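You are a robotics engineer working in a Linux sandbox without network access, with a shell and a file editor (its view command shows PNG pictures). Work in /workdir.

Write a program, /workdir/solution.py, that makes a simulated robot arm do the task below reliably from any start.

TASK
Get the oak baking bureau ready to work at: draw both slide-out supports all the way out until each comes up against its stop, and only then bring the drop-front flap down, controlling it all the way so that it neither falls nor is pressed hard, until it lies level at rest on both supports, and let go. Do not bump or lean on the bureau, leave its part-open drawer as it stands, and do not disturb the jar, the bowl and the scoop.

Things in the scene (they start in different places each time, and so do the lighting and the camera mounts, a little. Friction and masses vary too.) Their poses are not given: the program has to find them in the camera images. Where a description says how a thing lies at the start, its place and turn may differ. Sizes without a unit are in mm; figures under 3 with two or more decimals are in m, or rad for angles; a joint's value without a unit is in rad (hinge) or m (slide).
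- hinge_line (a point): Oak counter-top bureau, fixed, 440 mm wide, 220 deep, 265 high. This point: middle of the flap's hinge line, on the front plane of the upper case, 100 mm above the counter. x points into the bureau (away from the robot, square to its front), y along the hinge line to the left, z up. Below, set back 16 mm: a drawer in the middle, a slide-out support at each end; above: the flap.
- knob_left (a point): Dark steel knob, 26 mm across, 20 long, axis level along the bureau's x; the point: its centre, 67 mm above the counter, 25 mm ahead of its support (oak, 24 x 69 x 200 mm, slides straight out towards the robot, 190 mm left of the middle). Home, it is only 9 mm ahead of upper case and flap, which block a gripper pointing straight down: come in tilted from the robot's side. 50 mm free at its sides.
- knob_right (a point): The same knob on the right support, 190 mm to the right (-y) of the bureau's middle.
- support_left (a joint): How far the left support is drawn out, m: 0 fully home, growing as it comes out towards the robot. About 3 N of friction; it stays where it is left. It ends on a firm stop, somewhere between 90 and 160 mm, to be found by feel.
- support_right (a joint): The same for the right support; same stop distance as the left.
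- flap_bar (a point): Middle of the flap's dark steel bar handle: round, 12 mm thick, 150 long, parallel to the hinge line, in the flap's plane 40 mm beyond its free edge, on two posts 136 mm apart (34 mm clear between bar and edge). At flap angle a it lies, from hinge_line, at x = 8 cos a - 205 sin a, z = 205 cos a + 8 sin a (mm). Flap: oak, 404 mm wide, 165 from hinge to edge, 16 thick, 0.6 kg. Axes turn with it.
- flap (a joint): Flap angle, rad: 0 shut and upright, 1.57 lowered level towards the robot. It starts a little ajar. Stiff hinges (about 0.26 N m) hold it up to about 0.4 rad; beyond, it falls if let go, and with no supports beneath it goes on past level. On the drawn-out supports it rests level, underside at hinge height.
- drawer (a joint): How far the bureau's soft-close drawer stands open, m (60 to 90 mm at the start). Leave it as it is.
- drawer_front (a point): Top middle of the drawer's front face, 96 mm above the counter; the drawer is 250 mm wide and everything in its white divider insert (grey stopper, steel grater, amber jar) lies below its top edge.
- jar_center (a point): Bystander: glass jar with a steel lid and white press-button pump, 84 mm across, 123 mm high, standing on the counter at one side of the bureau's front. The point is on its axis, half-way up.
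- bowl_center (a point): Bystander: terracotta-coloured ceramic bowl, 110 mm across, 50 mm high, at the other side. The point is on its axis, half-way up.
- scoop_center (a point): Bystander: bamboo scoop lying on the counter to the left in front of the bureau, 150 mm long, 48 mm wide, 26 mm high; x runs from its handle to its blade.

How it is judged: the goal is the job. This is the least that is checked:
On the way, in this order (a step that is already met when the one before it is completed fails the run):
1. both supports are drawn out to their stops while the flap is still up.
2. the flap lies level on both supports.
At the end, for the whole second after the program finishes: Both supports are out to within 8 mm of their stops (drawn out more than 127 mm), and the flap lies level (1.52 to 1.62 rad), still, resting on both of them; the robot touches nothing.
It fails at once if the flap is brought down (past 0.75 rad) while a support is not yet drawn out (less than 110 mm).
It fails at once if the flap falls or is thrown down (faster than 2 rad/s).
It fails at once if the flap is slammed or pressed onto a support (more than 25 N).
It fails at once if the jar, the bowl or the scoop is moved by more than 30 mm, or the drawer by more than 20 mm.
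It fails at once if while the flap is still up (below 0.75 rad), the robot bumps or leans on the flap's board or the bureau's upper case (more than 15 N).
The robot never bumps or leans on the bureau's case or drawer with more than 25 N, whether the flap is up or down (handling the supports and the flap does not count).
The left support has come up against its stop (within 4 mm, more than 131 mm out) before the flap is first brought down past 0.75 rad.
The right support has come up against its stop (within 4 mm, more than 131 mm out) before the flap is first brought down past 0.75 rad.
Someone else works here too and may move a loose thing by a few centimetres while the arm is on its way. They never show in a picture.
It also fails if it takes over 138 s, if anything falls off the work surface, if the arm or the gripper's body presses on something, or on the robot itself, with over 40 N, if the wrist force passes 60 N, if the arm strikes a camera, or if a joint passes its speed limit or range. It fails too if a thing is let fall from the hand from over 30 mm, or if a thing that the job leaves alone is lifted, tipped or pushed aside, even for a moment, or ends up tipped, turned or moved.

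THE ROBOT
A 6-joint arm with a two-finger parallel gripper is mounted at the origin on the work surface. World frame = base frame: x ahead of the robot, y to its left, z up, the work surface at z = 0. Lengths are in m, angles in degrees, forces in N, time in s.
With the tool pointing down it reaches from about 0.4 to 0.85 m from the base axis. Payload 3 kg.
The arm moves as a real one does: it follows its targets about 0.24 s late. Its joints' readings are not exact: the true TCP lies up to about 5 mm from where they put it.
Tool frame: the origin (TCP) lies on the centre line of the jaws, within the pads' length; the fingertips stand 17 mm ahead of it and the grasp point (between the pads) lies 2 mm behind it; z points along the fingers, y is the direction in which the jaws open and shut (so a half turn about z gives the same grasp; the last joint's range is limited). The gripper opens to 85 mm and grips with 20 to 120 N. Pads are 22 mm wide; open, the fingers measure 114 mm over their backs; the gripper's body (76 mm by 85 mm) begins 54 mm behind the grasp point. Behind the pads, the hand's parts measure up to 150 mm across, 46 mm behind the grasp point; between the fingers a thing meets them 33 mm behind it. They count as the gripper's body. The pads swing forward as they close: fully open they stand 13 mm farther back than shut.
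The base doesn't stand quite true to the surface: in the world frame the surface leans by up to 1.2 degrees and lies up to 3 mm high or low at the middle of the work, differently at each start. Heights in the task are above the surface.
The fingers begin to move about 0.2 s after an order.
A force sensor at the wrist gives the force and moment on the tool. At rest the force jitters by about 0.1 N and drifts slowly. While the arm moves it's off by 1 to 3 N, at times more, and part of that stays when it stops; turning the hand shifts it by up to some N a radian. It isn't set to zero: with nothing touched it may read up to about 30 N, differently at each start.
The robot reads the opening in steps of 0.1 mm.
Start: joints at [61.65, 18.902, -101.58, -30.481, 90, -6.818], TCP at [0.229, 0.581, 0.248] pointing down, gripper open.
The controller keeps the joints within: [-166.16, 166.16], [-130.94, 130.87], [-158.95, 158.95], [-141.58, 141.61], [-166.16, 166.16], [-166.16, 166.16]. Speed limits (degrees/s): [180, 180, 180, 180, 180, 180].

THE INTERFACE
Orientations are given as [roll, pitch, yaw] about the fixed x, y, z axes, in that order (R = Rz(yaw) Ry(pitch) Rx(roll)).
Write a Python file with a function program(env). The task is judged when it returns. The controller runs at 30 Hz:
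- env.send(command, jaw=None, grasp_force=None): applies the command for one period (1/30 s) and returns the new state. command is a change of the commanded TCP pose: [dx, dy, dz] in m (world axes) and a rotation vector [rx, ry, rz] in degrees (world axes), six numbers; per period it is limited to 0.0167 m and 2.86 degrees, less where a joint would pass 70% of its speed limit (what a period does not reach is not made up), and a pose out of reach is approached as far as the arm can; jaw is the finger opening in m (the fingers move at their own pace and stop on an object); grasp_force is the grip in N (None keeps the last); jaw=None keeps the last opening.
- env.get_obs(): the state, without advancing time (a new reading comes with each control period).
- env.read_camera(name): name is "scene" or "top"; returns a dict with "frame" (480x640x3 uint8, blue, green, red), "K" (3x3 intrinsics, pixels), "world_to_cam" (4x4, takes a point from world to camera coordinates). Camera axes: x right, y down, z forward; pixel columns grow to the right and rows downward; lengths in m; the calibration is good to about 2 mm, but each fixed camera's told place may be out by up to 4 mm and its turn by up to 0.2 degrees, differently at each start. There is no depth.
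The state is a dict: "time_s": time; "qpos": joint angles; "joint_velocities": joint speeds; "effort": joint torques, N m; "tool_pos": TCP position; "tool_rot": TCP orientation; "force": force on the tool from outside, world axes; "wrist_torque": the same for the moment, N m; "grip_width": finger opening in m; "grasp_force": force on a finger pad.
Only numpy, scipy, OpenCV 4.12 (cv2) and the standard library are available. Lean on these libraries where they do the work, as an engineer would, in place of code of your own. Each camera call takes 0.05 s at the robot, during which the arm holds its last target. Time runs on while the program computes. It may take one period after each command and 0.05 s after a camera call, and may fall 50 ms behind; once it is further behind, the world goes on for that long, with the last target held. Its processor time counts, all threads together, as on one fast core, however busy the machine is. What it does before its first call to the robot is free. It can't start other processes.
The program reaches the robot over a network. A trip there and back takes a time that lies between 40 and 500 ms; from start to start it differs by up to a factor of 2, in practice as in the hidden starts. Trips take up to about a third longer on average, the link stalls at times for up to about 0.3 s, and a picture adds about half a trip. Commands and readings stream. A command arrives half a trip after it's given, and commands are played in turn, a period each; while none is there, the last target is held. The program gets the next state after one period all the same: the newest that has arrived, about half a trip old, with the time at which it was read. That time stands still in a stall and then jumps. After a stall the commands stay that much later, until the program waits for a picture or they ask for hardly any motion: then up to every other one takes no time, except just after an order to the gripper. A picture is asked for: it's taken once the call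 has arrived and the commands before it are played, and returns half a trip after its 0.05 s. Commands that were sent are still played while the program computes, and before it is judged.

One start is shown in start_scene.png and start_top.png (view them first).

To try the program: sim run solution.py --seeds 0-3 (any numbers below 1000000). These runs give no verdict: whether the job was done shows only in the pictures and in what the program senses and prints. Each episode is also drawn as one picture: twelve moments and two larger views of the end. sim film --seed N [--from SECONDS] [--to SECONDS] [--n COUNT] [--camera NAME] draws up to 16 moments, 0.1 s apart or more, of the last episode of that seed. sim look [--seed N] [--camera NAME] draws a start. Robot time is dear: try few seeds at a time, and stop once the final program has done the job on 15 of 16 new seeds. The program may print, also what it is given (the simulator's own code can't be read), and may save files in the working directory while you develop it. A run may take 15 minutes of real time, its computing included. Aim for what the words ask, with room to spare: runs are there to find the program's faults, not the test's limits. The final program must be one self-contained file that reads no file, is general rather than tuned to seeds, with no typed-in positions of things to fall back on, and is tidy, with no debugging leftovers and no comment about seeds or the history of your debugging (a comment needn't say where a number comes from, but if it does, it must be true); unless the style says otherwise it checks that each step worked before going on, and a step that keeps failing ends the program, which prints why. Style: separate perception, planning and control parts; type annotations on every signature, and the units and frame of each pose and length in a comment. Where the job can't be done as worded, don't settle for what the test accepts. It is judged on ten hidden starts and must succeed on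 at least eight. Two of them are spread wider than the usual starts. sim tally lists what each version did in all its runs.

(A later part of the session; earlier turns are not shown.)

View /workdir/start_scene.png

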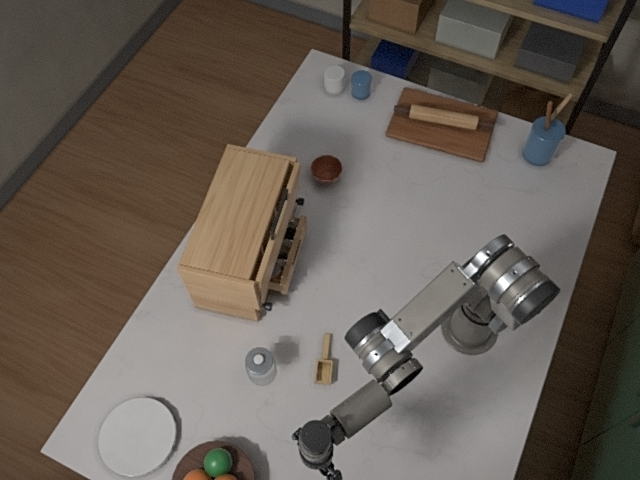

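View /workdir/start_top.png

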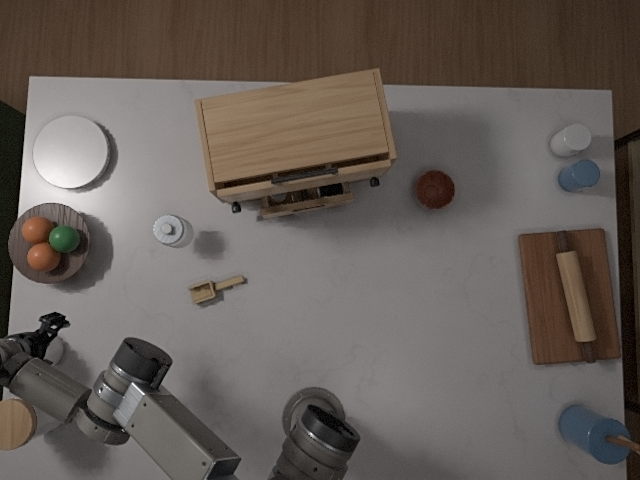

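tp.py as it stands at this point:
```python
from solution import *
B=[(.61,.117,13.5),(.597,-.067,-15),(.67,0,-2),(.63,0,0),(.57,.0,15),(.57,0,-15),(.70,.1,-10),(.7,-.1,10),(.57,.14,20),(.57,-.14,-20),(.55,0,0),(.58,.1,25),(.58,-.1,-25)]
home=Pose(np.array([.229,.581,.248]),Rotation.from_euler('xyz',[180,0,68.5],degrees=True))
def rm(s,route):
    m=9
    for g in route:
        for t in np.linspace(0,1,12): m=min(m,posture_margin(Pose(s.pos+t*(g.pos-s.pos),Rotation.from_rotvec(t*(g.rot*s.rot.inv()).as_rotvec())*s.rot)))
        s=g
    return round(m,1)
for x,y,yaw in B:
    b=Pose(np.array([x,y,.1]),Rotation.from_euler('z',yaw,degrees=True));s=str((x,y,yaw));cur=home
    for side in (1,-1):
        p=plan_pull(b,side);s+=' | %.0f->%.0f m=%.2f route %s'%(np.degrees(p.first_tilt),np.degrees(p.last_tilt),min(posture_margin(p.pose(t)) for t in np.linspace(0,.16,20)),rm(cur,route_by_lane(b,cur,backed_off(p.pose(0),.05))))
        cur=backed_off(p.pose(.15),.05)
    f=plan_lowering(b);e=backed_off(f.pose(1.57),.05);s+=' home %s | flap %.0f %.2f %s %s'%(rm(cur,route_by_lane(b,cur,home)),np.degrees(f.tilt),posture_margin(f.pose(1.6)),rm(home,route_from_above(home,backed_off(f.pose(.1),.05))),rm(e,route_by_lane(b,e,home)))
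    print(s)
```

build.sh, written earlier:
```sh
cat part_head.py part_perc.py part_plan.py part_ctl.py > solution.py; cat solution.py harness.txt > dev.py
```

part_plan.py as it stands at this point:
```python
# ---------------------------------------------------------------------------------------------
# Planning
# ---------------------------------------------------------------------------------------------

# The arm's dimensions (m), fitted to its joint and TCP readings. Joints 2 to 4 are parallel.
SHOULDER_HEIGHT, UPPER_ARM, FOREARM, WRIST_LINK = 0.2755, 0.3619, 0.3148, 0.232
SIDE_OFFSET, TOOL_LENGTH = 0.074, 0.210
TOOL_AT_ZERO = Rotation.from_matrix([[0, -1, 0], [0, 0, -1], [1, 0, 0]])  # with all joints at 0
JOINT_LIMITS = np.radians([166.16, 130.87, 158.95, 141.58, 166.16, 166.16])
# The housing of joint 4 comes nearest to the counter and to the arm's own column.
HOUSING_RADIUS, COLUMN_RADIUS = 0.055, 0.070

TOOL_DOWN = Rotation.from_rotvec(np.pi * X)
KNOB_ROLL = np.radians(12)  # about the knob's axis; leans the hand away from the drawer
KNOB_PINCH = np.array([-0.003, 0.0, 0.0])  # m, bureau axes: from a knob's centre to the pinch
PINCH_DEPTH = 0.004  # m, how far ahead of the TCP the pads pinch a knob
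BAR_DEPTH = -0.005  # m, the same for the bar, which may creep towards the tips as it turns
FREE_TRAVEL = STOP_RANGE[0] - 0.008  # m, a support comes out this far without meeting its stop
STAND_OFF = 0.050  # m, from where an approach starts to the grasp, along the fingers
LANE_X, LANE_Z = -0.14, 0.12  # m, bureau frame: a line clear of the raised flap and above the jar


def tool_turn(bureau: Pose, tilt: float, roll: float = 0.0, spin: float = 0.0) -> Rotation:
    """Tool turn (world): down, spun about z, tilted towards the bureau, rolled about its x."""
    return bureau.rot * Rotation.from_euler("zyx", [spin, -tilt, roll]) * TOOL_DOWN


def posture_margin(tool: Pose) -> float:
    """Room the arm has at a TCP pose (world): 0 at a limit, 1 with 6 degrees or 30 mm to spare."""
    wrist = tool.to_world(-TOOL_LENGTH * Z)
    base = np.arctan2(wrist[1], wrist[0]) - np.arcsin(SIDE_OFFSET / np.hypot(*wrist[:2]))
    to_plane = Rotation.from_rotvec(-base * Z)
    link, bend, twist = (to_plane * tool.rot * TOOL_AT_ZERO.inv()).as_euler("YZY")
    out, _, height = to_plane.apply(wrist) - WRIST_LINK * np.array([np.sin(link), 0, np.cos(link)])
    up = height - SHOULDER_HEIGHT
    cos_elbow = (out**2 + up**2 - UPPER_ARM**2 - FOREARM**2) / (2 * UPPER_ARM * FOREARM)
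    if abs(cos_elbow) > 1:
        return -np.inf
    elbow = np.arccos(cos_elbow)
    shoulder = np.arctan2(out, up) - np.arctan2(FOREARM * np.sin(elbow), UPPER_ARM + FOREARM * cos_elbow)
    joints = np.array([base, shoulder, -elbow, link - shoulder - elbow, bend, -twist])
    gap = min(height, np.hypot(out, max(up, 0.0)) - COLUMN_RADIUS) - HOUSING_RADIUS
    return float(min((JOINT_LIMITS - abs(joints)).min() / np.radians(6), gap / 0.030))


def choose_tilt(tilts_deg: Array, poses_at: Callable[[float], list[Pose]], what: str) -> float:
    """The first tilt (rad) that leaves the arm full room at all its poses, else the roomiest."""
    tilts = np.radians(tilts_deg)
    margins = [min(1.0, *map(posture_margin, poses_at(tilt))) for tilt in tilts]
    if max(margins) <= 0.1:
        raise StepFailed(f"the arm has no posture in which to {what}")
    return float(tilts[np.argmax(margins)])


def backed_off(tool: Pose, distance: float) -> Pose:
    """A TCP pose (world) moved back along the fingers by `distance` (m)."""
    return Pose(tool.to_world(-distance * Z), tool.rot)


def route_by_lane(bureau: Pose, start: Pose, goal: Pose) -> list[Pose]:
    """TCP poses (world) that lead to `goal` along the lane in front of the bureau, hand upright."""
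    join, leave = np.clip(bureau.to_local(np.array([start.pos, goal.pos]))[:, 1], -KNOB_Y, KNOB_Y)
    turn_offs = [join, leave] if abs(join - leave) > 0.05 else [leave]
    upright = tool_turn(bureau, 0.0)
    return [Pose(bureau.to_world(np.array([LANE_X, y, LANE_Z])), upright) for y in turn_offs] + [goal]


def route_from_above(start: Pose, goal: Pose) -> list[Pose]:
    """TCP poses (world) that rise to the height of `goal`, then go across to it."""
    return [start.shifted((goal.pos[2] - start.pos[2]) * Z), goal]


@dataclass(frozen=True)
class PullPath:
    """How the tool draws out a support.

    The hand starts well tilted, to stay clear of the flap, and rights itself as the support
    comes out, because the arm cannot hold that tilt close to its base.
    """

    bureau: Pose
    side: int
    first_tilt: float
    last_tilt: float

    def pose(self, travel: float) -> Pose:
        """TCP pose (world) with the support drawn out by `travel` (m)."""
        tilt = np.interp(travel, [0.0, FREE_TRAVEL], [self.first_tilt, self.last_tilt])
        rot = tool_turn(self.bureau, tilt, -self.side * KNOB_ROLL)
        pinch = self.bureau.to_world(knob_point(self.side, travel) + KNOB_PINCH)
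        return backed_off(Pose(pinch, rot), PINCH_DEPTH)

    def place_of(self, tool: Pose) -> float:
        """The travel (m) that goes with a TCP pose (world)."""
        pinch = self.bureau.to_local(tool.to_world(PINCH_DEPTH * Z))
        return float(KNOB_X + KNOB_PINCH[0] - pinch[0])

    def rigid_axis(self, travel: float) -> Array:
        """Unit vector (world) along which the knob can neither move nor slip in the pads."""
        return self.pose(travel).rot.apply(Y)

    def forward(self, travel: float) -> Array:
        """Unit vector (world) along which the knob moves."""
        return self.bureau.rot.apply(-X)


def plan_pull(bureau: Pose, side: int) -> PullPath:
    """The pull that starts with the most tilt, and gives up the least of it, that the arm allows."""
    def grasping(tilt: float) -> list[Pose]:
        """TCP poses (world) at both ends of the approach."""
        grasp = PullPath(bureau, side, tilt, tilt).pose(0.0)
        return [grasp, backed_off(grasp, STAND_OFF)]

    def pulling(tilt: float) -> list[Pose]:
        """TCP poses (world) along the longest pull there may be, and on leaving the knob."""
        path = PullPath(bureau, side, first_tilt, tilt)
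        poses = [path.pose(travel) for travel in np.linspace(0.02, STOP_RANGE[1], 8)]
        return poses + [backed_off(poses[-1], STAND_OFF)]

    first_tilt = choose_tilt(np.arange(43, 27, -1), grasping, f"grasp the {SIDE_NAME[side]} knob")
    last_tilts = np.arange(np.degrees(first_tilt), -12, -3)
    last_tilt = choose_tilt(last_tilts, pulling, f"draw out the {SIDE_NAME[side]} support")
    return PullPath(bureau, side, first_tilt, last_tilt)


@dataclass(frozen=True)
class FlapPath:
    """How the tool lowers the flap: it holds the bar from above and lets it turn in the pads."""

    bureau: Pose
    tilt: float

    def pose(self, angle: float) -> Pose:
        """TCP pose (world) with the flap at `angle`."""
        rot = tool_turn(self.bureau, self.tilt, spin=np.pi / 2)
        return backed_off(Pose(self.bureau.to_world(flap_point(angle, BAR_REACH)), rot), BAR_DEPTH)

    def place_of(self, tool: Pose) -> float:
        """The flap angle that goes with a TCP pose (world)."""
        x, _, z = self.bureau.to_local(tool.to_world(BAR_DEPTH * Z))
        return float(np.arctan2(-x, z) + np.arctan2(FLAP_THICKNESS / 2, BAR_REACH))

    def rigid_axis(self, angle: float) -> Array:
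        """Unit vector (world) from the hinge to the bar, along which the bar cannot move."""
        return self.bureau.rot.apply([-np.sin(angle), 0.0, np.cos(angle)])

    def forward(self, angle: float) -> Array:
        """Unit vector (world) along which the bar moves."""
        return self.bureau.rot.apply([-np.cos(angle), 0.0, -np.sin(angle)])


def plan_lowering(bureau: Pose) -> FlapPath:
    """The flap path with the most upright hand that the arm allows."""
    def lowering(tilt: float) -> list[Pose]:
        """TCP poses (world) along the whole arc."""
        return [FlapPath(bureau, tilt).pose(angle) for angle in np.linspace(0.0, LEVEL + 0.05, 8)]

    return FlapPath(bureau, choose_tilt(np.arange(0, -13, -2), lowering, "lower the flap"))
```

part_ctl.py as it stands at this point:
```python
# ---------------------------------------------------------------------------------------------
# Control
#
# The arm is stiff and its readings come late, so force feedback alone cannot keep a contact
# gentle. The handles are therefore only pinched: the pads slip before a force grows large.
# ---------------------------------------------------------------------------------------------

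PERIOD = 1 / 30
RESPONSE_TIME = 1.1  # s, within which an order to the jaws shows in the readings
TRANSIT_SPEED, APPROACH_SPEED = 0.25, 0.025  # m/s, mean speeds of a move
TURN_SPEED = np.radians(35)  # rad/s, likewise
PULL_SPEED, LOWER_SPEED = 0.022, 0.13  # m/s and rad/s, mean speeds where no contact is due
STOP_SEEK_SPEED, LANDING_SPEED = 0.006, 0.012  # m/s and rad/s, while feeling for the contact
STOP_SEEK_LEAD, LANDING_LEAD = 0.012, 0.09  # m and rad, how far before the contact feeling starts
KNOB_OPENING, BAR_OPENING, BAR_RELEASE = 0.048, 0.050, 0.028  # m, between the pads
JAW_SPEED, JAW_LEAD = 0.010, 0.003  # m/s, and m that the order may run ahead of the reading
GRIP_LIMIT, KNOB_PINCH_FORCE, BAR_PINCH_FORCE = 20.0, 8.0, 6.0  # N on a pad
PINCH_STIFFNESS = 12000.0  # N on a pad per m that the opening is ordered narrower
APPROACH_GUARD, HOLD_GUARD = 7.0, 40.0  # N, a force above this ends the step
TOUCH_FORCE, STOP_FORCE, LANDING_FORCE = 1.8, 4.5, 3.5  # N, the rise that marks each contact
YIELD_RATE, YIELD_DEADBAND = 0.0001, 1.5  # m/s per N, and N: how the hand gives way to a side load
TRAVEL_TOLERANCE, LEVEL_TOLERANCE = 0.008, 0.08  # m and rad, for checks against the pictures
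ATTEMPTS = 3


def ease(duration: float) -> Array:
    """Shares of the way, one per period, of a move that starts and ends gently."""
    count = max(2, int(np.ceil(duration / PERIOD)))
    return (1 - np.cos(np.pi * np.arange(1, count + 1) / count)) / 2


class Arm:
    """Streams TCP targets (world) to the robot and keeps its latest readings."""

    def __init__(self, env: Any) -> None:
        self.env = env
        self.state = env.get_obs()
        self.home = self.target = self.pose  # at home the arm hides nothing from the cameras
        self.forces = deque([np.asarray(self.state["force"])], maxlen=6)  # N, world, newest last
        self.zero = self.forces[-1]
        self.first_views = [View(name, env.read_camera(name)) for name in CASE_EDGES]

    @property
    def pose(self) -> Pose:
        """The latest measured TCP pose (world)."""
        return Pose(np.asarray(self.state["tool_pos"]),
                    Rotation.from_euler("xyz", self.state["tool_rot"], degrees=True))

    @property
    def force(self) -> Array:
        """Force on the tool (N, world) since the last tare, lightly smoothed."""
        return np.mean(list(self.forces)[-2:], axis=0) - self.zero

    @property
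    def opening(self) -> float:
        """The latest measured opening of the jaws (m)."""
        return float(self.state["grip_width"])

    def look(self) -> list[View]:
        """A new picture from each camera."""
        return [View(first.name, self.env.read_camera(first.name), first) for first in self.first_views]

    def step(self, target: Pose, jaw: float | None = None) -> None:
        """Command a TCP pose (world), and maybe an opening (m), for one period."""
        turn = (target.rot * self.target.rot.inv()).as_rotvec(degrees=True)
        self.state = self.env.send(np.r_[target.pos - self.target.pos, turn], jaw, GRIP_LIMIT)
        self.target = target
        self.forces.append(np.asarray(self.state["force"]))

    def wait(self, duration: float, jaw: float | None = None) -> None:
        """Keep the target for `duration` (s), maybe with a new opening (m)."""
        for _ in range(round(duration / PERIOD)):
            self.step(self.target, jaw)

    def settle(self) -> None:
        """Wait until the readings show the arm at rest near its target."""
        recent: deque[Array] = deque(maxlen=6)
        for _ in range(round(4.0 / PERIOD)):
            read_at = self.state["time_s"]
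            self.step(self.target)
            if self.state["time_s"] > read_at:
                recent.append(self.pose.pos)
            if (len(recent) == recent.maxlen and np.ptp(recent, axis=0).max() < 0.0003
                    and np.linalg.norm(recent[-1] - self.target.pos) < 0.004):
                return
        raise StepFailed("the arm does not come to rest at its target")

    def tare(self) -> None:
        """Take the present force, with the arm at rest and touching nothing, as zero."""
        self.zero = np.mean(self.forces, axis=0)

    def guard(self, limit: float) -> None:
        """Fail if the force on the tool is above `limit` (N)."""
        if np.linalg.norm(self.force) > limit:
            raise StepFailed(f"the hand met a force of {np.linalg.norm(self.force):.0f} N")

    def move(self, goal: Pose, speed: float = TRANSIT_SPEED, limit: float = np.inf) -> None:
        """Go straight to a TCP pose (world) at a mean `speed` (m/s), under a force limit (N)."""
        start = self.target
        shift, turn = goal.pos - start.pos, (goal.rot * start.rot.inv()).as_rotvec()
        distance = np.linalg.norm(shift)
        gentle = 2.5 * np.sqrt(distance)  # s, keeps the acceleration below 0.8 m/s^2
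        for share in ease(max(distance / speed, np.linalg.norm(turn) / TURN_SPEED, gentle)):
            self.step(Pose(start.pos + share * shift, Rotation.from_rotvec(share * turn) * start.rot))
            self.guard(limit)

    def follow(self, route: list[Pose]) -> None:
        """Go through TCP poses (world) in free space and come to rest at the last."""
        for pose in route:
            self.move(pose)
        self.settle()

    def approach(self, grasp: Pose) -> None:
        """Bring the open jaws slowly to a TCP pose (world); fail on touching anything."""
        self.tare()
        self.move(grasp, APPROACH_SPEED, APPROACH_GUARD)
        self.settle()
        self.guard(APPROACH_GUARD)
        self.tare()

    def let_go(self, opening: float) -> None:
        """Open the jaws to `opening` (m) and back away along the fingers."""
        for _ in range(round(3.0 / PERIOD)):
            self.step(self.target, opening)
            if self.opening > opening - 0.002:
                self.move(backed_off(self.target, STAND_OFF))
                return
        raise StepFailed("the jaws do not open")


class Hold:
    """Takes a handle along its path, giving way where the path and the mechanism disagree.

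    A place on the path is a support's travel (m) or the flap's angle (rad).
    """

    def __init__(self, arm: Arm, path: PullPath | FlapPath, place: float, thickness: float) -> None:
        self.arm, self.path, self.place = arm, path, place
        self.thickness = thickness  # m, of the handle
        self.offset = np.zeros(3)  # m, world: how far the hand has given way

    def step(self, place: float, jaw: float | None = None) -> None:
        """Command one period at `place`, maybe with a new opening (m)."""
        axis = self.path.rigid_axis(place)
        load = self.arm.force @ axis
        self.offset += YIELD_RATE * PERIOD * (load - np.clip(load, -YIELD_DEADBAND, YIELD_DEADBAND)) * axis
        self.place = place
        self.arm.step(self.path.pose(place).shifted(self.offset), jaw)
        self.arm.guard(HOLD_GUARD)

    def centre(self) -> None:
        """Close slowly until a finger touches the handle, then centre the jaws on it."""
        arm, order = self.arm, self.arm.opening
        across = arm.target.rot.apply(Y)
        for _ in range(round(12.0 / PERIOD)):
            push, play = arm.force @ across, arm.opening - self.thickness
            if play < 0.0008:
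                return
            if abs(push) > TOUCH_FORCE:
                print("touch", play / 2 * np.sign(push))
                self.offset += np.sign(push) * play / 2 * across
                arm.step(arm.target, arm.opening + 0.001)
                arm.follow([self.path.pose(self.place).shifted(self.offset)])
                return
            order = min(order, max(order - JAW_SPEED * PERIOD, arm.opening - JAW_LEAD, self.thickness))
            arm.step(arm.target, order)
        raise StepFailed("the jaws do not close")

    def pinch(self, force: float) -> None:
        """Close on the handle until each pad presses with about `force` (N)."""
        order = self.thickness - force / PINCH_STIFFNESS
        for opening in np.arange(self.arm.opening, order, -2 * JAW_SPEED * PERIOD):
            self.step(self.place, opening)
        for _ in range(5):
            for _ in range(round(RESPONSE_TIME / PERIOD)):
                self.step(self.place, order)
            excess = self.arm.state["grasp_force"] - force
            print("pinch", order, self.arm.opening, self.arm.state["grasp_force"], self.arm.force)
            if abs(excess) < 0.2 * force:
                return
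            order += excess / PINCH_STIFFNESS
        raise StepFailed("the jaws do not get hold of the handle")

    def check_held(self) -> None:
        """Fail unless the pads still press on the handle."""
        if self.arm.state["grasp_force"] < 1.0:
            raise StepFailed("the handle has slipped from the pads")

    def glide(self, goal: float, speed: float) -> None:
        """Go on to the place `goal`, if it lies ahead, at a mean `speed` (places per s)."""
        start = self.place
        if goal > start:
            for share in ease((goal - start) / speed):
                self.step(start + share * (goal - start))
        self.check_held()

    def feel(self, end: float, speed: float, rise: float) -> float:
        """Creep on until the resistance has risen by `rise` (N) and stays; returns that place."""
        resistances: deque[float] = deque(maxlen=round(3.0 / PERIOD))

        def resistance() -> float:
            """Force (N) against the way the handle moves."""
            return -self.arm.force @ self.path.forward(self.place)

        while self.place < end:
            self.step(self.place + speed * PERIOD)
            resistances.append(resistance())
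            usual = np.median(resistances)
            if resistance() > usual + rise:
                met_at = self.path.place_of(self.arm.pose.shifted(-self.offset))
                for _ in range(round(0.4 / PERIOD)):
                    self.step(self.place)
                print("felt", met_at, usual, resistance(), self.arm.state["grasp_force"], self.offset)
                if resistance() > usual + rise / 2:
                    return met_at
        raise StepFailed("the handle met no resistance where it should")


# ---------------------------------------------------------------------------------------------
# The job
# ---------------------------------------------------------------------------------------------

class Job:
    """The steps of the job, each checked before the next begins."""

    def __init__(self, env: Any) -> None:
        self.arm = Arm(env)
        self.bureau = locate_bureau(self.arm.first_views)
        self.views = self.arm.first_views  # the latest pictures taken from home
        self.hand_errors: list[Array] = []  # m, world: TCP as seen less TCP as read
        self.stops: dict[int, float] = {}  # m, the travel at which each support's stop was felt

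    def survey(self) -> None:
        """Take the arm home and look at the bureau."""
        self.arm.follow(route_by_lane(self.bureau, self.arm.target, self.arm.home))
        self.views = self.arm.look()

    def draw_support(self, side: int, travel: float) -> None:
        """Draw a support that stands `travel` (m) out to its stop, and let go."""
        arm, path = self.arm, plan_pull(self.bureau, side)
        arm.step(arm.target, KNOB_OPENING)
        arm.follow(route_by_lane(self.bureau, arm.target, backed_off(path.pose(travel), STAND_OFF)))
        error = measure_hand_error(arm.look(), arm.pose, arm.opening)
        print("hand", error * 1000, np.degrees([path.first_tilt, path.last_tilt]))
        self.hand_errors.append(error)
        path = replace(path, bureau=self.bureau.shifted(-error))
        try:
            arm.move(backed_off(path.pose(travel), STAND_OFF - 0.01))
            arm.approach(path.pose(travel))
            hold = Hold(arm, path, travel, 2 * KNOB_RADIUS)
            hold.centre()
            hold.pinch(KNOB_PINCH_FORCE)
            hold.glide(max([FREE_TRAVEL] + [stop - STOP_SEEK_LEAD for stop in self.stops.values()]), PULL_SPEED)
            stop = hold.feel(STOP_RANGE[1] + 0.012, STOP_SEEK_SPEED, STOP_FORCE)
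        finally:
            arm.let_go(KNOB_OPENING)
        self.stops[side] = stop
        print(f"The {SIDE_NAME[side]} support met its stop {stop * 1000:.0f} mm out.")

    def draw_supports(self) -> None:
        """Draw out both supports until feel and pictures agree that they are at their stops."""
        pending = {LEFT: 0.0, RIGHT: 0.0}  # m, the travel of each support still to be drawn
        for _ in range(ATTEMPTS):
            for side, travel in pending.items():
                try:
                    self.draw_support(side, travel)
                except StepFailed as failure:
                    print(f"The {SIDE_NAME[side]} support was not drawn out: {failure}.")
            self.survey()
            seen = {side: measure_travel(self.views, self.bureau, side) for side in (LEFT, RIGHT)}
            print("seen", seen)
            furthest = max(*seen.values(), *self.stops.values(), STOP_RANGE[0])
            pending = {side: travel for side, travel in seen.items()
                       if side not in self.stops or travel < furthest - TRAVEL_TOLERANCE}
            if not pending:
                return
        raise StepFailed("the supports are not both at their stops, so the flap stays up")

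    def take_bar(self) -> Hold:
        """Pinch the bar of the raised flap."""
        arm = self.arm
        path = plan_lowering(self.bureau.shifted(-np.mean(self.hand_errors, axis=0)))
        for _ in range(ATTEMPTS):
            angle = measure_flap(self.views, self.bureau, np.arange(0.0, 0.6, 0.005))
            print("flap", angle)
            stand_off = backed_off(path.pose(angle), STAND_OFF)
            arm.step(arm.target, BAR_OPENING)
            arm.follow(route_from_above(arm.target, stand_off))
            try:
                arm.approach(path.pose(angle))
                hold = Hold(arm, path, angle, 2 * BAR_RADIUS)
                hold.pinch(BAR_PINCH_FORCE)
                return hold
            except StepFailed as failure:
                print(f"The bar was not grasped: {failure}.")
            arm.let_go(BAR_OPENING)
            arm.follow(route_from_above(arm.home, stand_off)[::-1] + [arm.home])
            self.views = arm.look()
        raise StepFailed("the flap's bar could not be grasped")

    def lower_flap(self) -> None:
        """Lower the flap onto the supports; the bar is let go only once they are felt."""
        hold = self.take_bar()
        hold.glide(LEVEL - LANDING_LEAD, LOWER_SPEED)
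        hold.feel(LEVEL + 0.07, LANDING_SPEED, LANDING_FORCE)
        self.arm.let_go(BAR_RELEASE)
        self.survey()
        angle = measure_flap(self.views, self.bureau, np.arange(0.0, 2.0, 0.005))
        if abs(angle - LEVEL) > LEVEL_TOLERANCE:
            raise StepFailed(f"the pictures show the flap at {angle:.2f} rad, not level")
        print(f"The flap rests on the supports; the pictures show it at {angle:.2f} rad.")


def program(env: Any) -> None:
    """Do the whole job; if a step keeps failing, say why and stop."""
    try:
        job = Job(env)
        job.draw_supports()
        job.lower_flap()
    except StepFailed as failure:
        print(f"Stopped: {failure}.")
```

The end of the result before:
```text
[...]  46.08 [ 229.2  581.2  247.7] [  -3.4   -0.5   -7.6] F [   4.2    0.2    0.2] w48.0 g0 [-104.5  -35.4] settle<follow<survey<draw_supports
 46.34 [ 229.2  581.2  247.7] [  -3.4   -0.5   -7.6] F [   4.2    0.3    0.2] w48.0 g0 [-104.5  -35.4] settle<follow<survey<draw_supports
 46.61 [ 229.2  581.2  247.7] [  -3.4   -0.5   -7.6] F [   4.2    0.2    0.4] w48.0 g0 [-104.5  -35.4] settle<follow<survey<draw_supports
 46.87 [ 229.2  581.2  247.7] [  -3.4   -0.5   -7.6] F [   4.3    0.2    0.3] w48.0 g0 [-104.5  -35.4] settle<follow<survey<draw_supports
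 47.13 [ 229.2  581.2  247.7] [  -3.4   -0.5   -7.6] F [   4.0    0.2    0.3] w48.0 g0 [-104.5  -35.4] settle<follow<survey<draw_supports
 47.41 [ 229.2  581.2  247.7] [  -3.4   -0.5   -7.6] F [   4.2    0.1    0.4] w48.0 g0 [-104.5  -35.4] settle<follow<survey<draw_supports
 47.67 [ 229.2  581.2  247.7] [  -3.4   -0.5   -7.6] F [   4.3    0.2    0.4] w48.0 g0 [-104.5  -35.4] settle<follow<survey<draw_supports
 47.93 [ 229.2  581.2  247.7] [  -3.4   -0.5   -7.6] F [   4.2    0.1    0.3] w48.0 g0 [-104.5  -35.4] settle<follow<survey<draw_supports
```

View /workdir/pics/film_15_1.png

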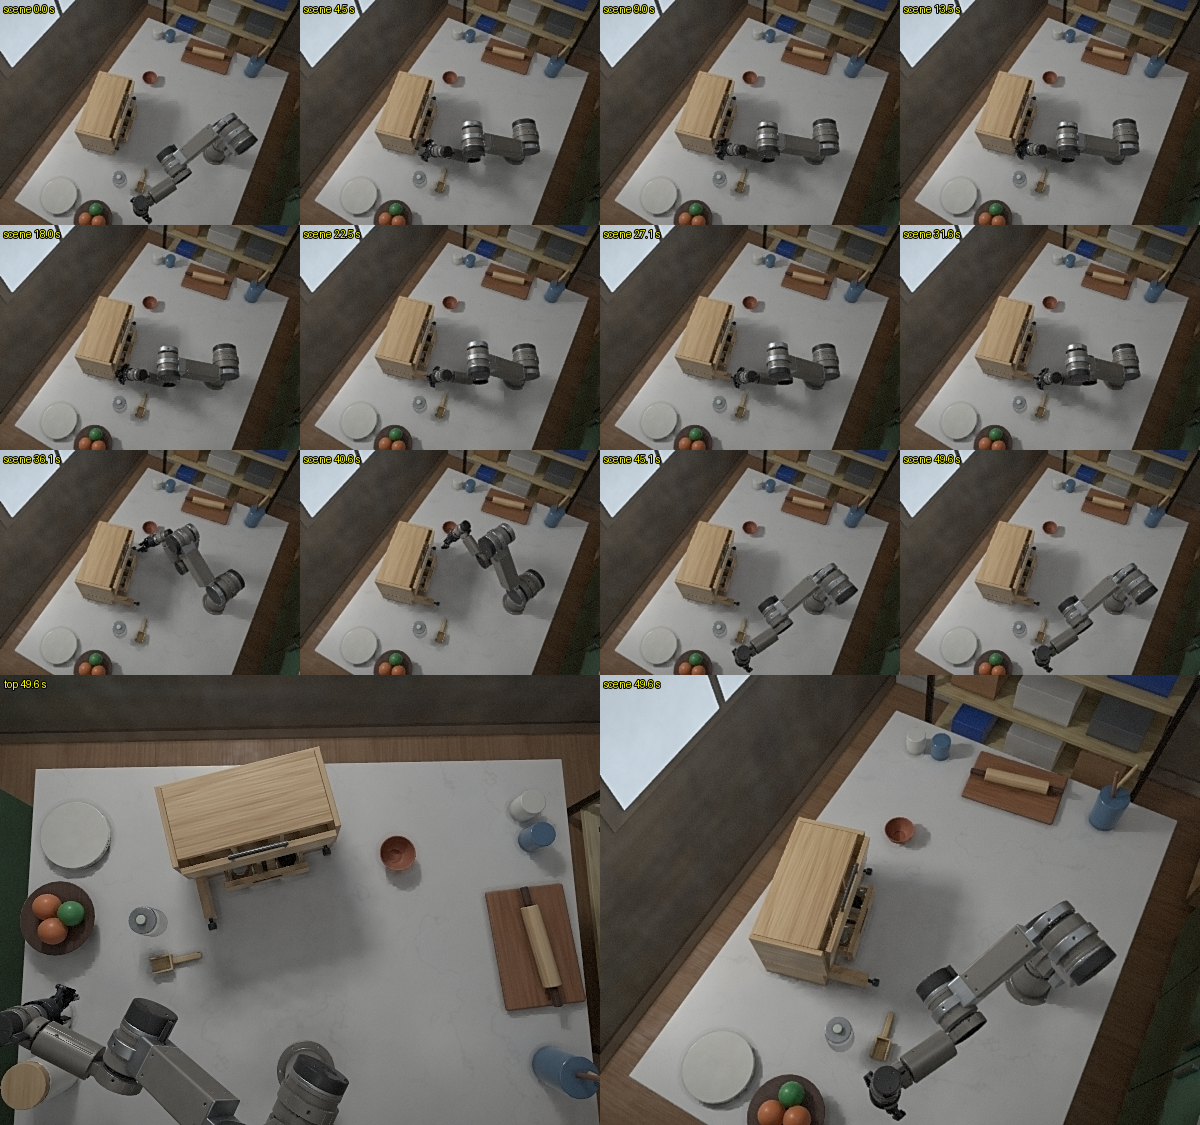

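```bash
cd /workdir; python3 - <<'E'
s=open('part_plan.py').read()
a=s.index("def posture_margin");b=s.index("def choose_tilt")
s=s[:a]+'''def solve_joints(tool: Pose) -> Array:
    """Joint angles (elbow up, wrist as at the start) for a TCP pose (world); NaN if out of reach."""
    wrist = tool.to_world(-TOOL_LENGTH * Z)
    base = np.arctan2(wrist[1], wrist[0]) - np.arcsin(SIDE_OFFSET / np.hypot(*wrist[:2]))
    to_plane = Rotation.from_rotvec(-base * Z)
    link, bend, twist = (to_plane * tool.rot * TOOL_AT_ZERO.inv()).as_euler("YZY")
    out, _, height = to_plane.apply(wrist) - WRIST_LINK * np.array([np.sin(link), 0, np.cos(link)])
    up = height - SHOULDER_HEIGHT
    cos_elbow = (out**2 + up**2 - UPPER_ARM**2 - FOREARM**2) / (2 * UPPER_ARM * FOREARM)
    if abs(cos_elbow) > 1:
        return np.full(6, np.nan)
    elbow = np.arccos(cos_elbow)
    shoulder = np.arctan2(out, up) - np.arctan2(FOREARM * np.sin(elbow), UPPER_ARM + FOREARM * cos_elbow)
    return np.array([base, shoulder, -elbow, link - shoulder - elbow, bend, -twist])


def posture_margin(tool: Pose) -> float:
    """Room the arm has at a TCP pose (world): 0 at a limit, 1 with 6 degrees or 30 mm to spare."""
    joints = solve_joints(tool)
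    if np.isnan(joints).any():
        return -np.inf
    leans = np.array([joints[1], joints[1] - joints[2]])  # of upper arm and forearm from upright
    out, up = np.array([np.sin(leans), np.cos(leans)]) @ [UPPER_ARM, FOREARM]  # shoulder to joint 4
    gap = min(SHOULDER_HEIGHT + up, np.hypot(out, max(up, 0.0)) - COLUMN_RADIUS) - HOUSING_RADIUS
    return float(min((JOINT_LIMITS - abs(joints)).min() / np.radians(6), gap / 0.030))


def between(start: Pose, goal: Pose, share: float) -> Pose:
    """The pose (world) at a `share` of the straight way from `start` to `goal`."""
    turn = Rotation.from_rotvec(share * (goal.rot * start.rot.inv()).as_rotvec())
    return Pose(start.pos + share * (goal.pos - start.pos), turn * start.rot)


def move_duration(start: Pose, goal: Pose, speed: float) -> float:
    """Time (s) for a straight move between TCP poses (world) at a mean `speed` (m/s) or slower."""
    pieces = 8
    joints = np.array([solve_joints(between(start, goal, i / pieces)) for i in range(pieces + 1)])
    if np.isnan(joints).any():
        raise StepFailed("a move leaves the arm's reach")
    distance = np.linalg.norm(goal.pos - start.pos)
    return max(distance / speed,
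               np.pi * np.sqrt(distance / (2 * ACCELERATION)),
               (goal.rot * start.rot.inv()).magnitude() / TURN_SPEED,
               abs(np.diff(joints, axis=0)).max() * pieces / JOINT_SPEED)


'''+s[b:]
s=s.replace("\nTOOL_DOWN =","""# Mean speeds of a move, well below those at which the controller would cut it short.
TURN_SPEED, JOINT_SPEED = np.radians(40), np.radians(60)  # rad/s
ACCELERATION = 0.8  # m/s^2, peak

TOOL_DOWN =""")
open('part_plan.py','w').write(s)

s=open('part_ctl.py').read()
s=s.replace("TURN_SPEED = np.radians(35)  # rad/s, likewise\n","")
a=s.index("        shift, turn = goal.pos");b=s.index("            self.guard(limit)\n\n    def follow")
s=s[:a]+'''        for share in ease(move_duration(start, goal, speed)):
            self.step(between(start, goal, share))
'''+s[b:]
a=s.index("    def settle");b=s.index("    def tare")
s=s[:a]+'''    def settle(self) -> bool:
        """Wait until the readings show the arm at rest; returns whether it is at its target."""
        recent: deque[Array] = deque(maxlen=6)
        for waited in np.arange(0.0, 5.0, PERIOD):
            read_at = self.state["time_s"]
            self.step(self.target)
            if self.state["time_s"] > read_at:
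                recent.append(self.pose.pos)
            if len(recent) == recent.maxlen and np.ptp(recent, axis=0).max() < 0.0003:
                arrived = np.linalg.norm(recent[-1] - self.target.pos) < 0.0035
                if arrived or waited > 2.0:
                    return bool(arrived)
        raise StepFailed("the arm does not come to rest")

'''+s[b:]
s=s.replace('''            self.move(pose)
        self.settle()
''','''            self.move(pose)
        for _ in range(ATTEMPTS):
            if self.settle():
                return
            self.target = self.pose  # the controller has cut a move short: go on from here
            self.move(route[-1])
        raise StepFailed("the arm does not reach its target")
''')
s=s.replace('''        self.settle()
        self.guard(APPROACH_GUARD)
''','''        if not self.settle():
            raise StepFailed("the hand does not get to the handle")
        self.guard(APPROACH_GUARD)
''')
s=s.replace("""GRIP_LIMIT, KNOB_PINCH_FORCE, BAR_PINCH_FORCE = 20.0, 8.0, 6.0  # N on a pad
PINCH_STIFFNESS = 12000.0  # N on a pad per m that the opening is ordered narrower
""","""GRIP_LIMIT = 20.0  # N on a pad, the least that the gripper can be set to
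KNOB_PINCH_FORCES, BAR_PINCH_FORCES = (6.5, 13.0), (4.0, 9.0)  # N on a pad, from and to
PINCH_STIFFNESS = 11000.0  # N on a pad per m that the opening is ordered narrower
""")
s=s.replace('''    def pinch(self, force: float) -> None:
        """Close on the handle until each pad presses with about `force` (N)."""
''','''    def pinch(self, least: float, most: float) -> None:
        """Close on the handle until each pad presses with between `least` and `most` (N)."""
        force = (least + most) / 2
''').replace("""            excess = self.arm.state["grasp_force"] - force
""","""            pressed = self.arm.state["grasp_force"]
""").replace("if abs(excess) < 0.2 * force:","if least <= pressed <= most:").replace("order += excess /","order += (pressed - force) /")
s=s.replace("pinch(KNOB_PINCH_FORCE)","pinch(*KNOB_PINCH_FORCES)").replace("pinch(BAR_PINCH_FORCE)","pinch(*BAR_PINCH_FORCES)")
s=s.replace("""            arm.move(backed_off(path.pose(travel), STAND_OFF - 0.01))
""","")
open('part_ctl.py','w').write(s)
E
sh build.sh; python3 tp.py | head -3; sim run dev.py --seeds 1
```

```text
(0.61, 0.117, 13.5) | 39->24 m=1.18 route 1.8 | 43->37 m=1.02 route 1.8 home 1.5 | flap 0 1.48 9 2.0
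(0.597, -0.067, -15) | 42->36 m=1.05 route 2.4 | 38->11 m=1.16 route 1.1 home 1.3 | flap -2 1.22 7.8 1.9
(0.67, 0, -2) | 40->34 m=1.11 route 2.4 | 42->33 m=1.14 route 2.0 home 2.4 | flap 0 2.96 8.8 3.4
seed 1: ran (79.17 s, 0.79 s of it while the program computed)
  peaks (forces smoothed over 0.04 s; joint_speed as a share of its limit): {'wrist_N': 38.99, 'joint_speed': 0.49}
  printed:
    hand [-2.58236429  8.28995673  0.60704282] [40. 25.]
    touch 0.0011780000000000002
    pinch 0.025113636363636362 0.025297999999999998 9.460324469546322 [-2.24827213 -1.80502292  9.64923071]
    felt 0.13410414192510262 3.699441597725837 17.119435123681537 8.855248528561788 [ 6.61211262e-05 -2.78017791e-04  5.95389328e-05]
    The left support met its stop 134 mm out.
    hand [-0.54247062  9.28312263 -0.13338885] [43. 34.]
    touch 0.0006914999999999994
    pinch 0.025113636363636362 0.025297999999999998 9.344887942570494 [-0.94321394 -8.44832264 -5.86401203]
    felt 0.13117470346061025 3.4349446071644834 19.54936580788772 9.23655213220627 [ 0.00045569 -0.00193151 -0.00043019]
    The right support met its stop 131 mm out.
    seen {1: 0.132, -1: 0.132}
    flap 0.12
    pinch 0.011409090909090909 0.011536999999999999 9.061072021722794 [-0.94578574 -0.15786415  2.62143859]
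    pinch 0.011641915638338435 0.011675999999999999 7.1339888870716095 [-0.76499542 -0.16642604  2.23085645]
    Stopped: the hand met a force of 40 N.
    data/run_1799216981305.pkl
seed 1 drawn, picture: /workdir/pics/film_16_1.png
1 run
```

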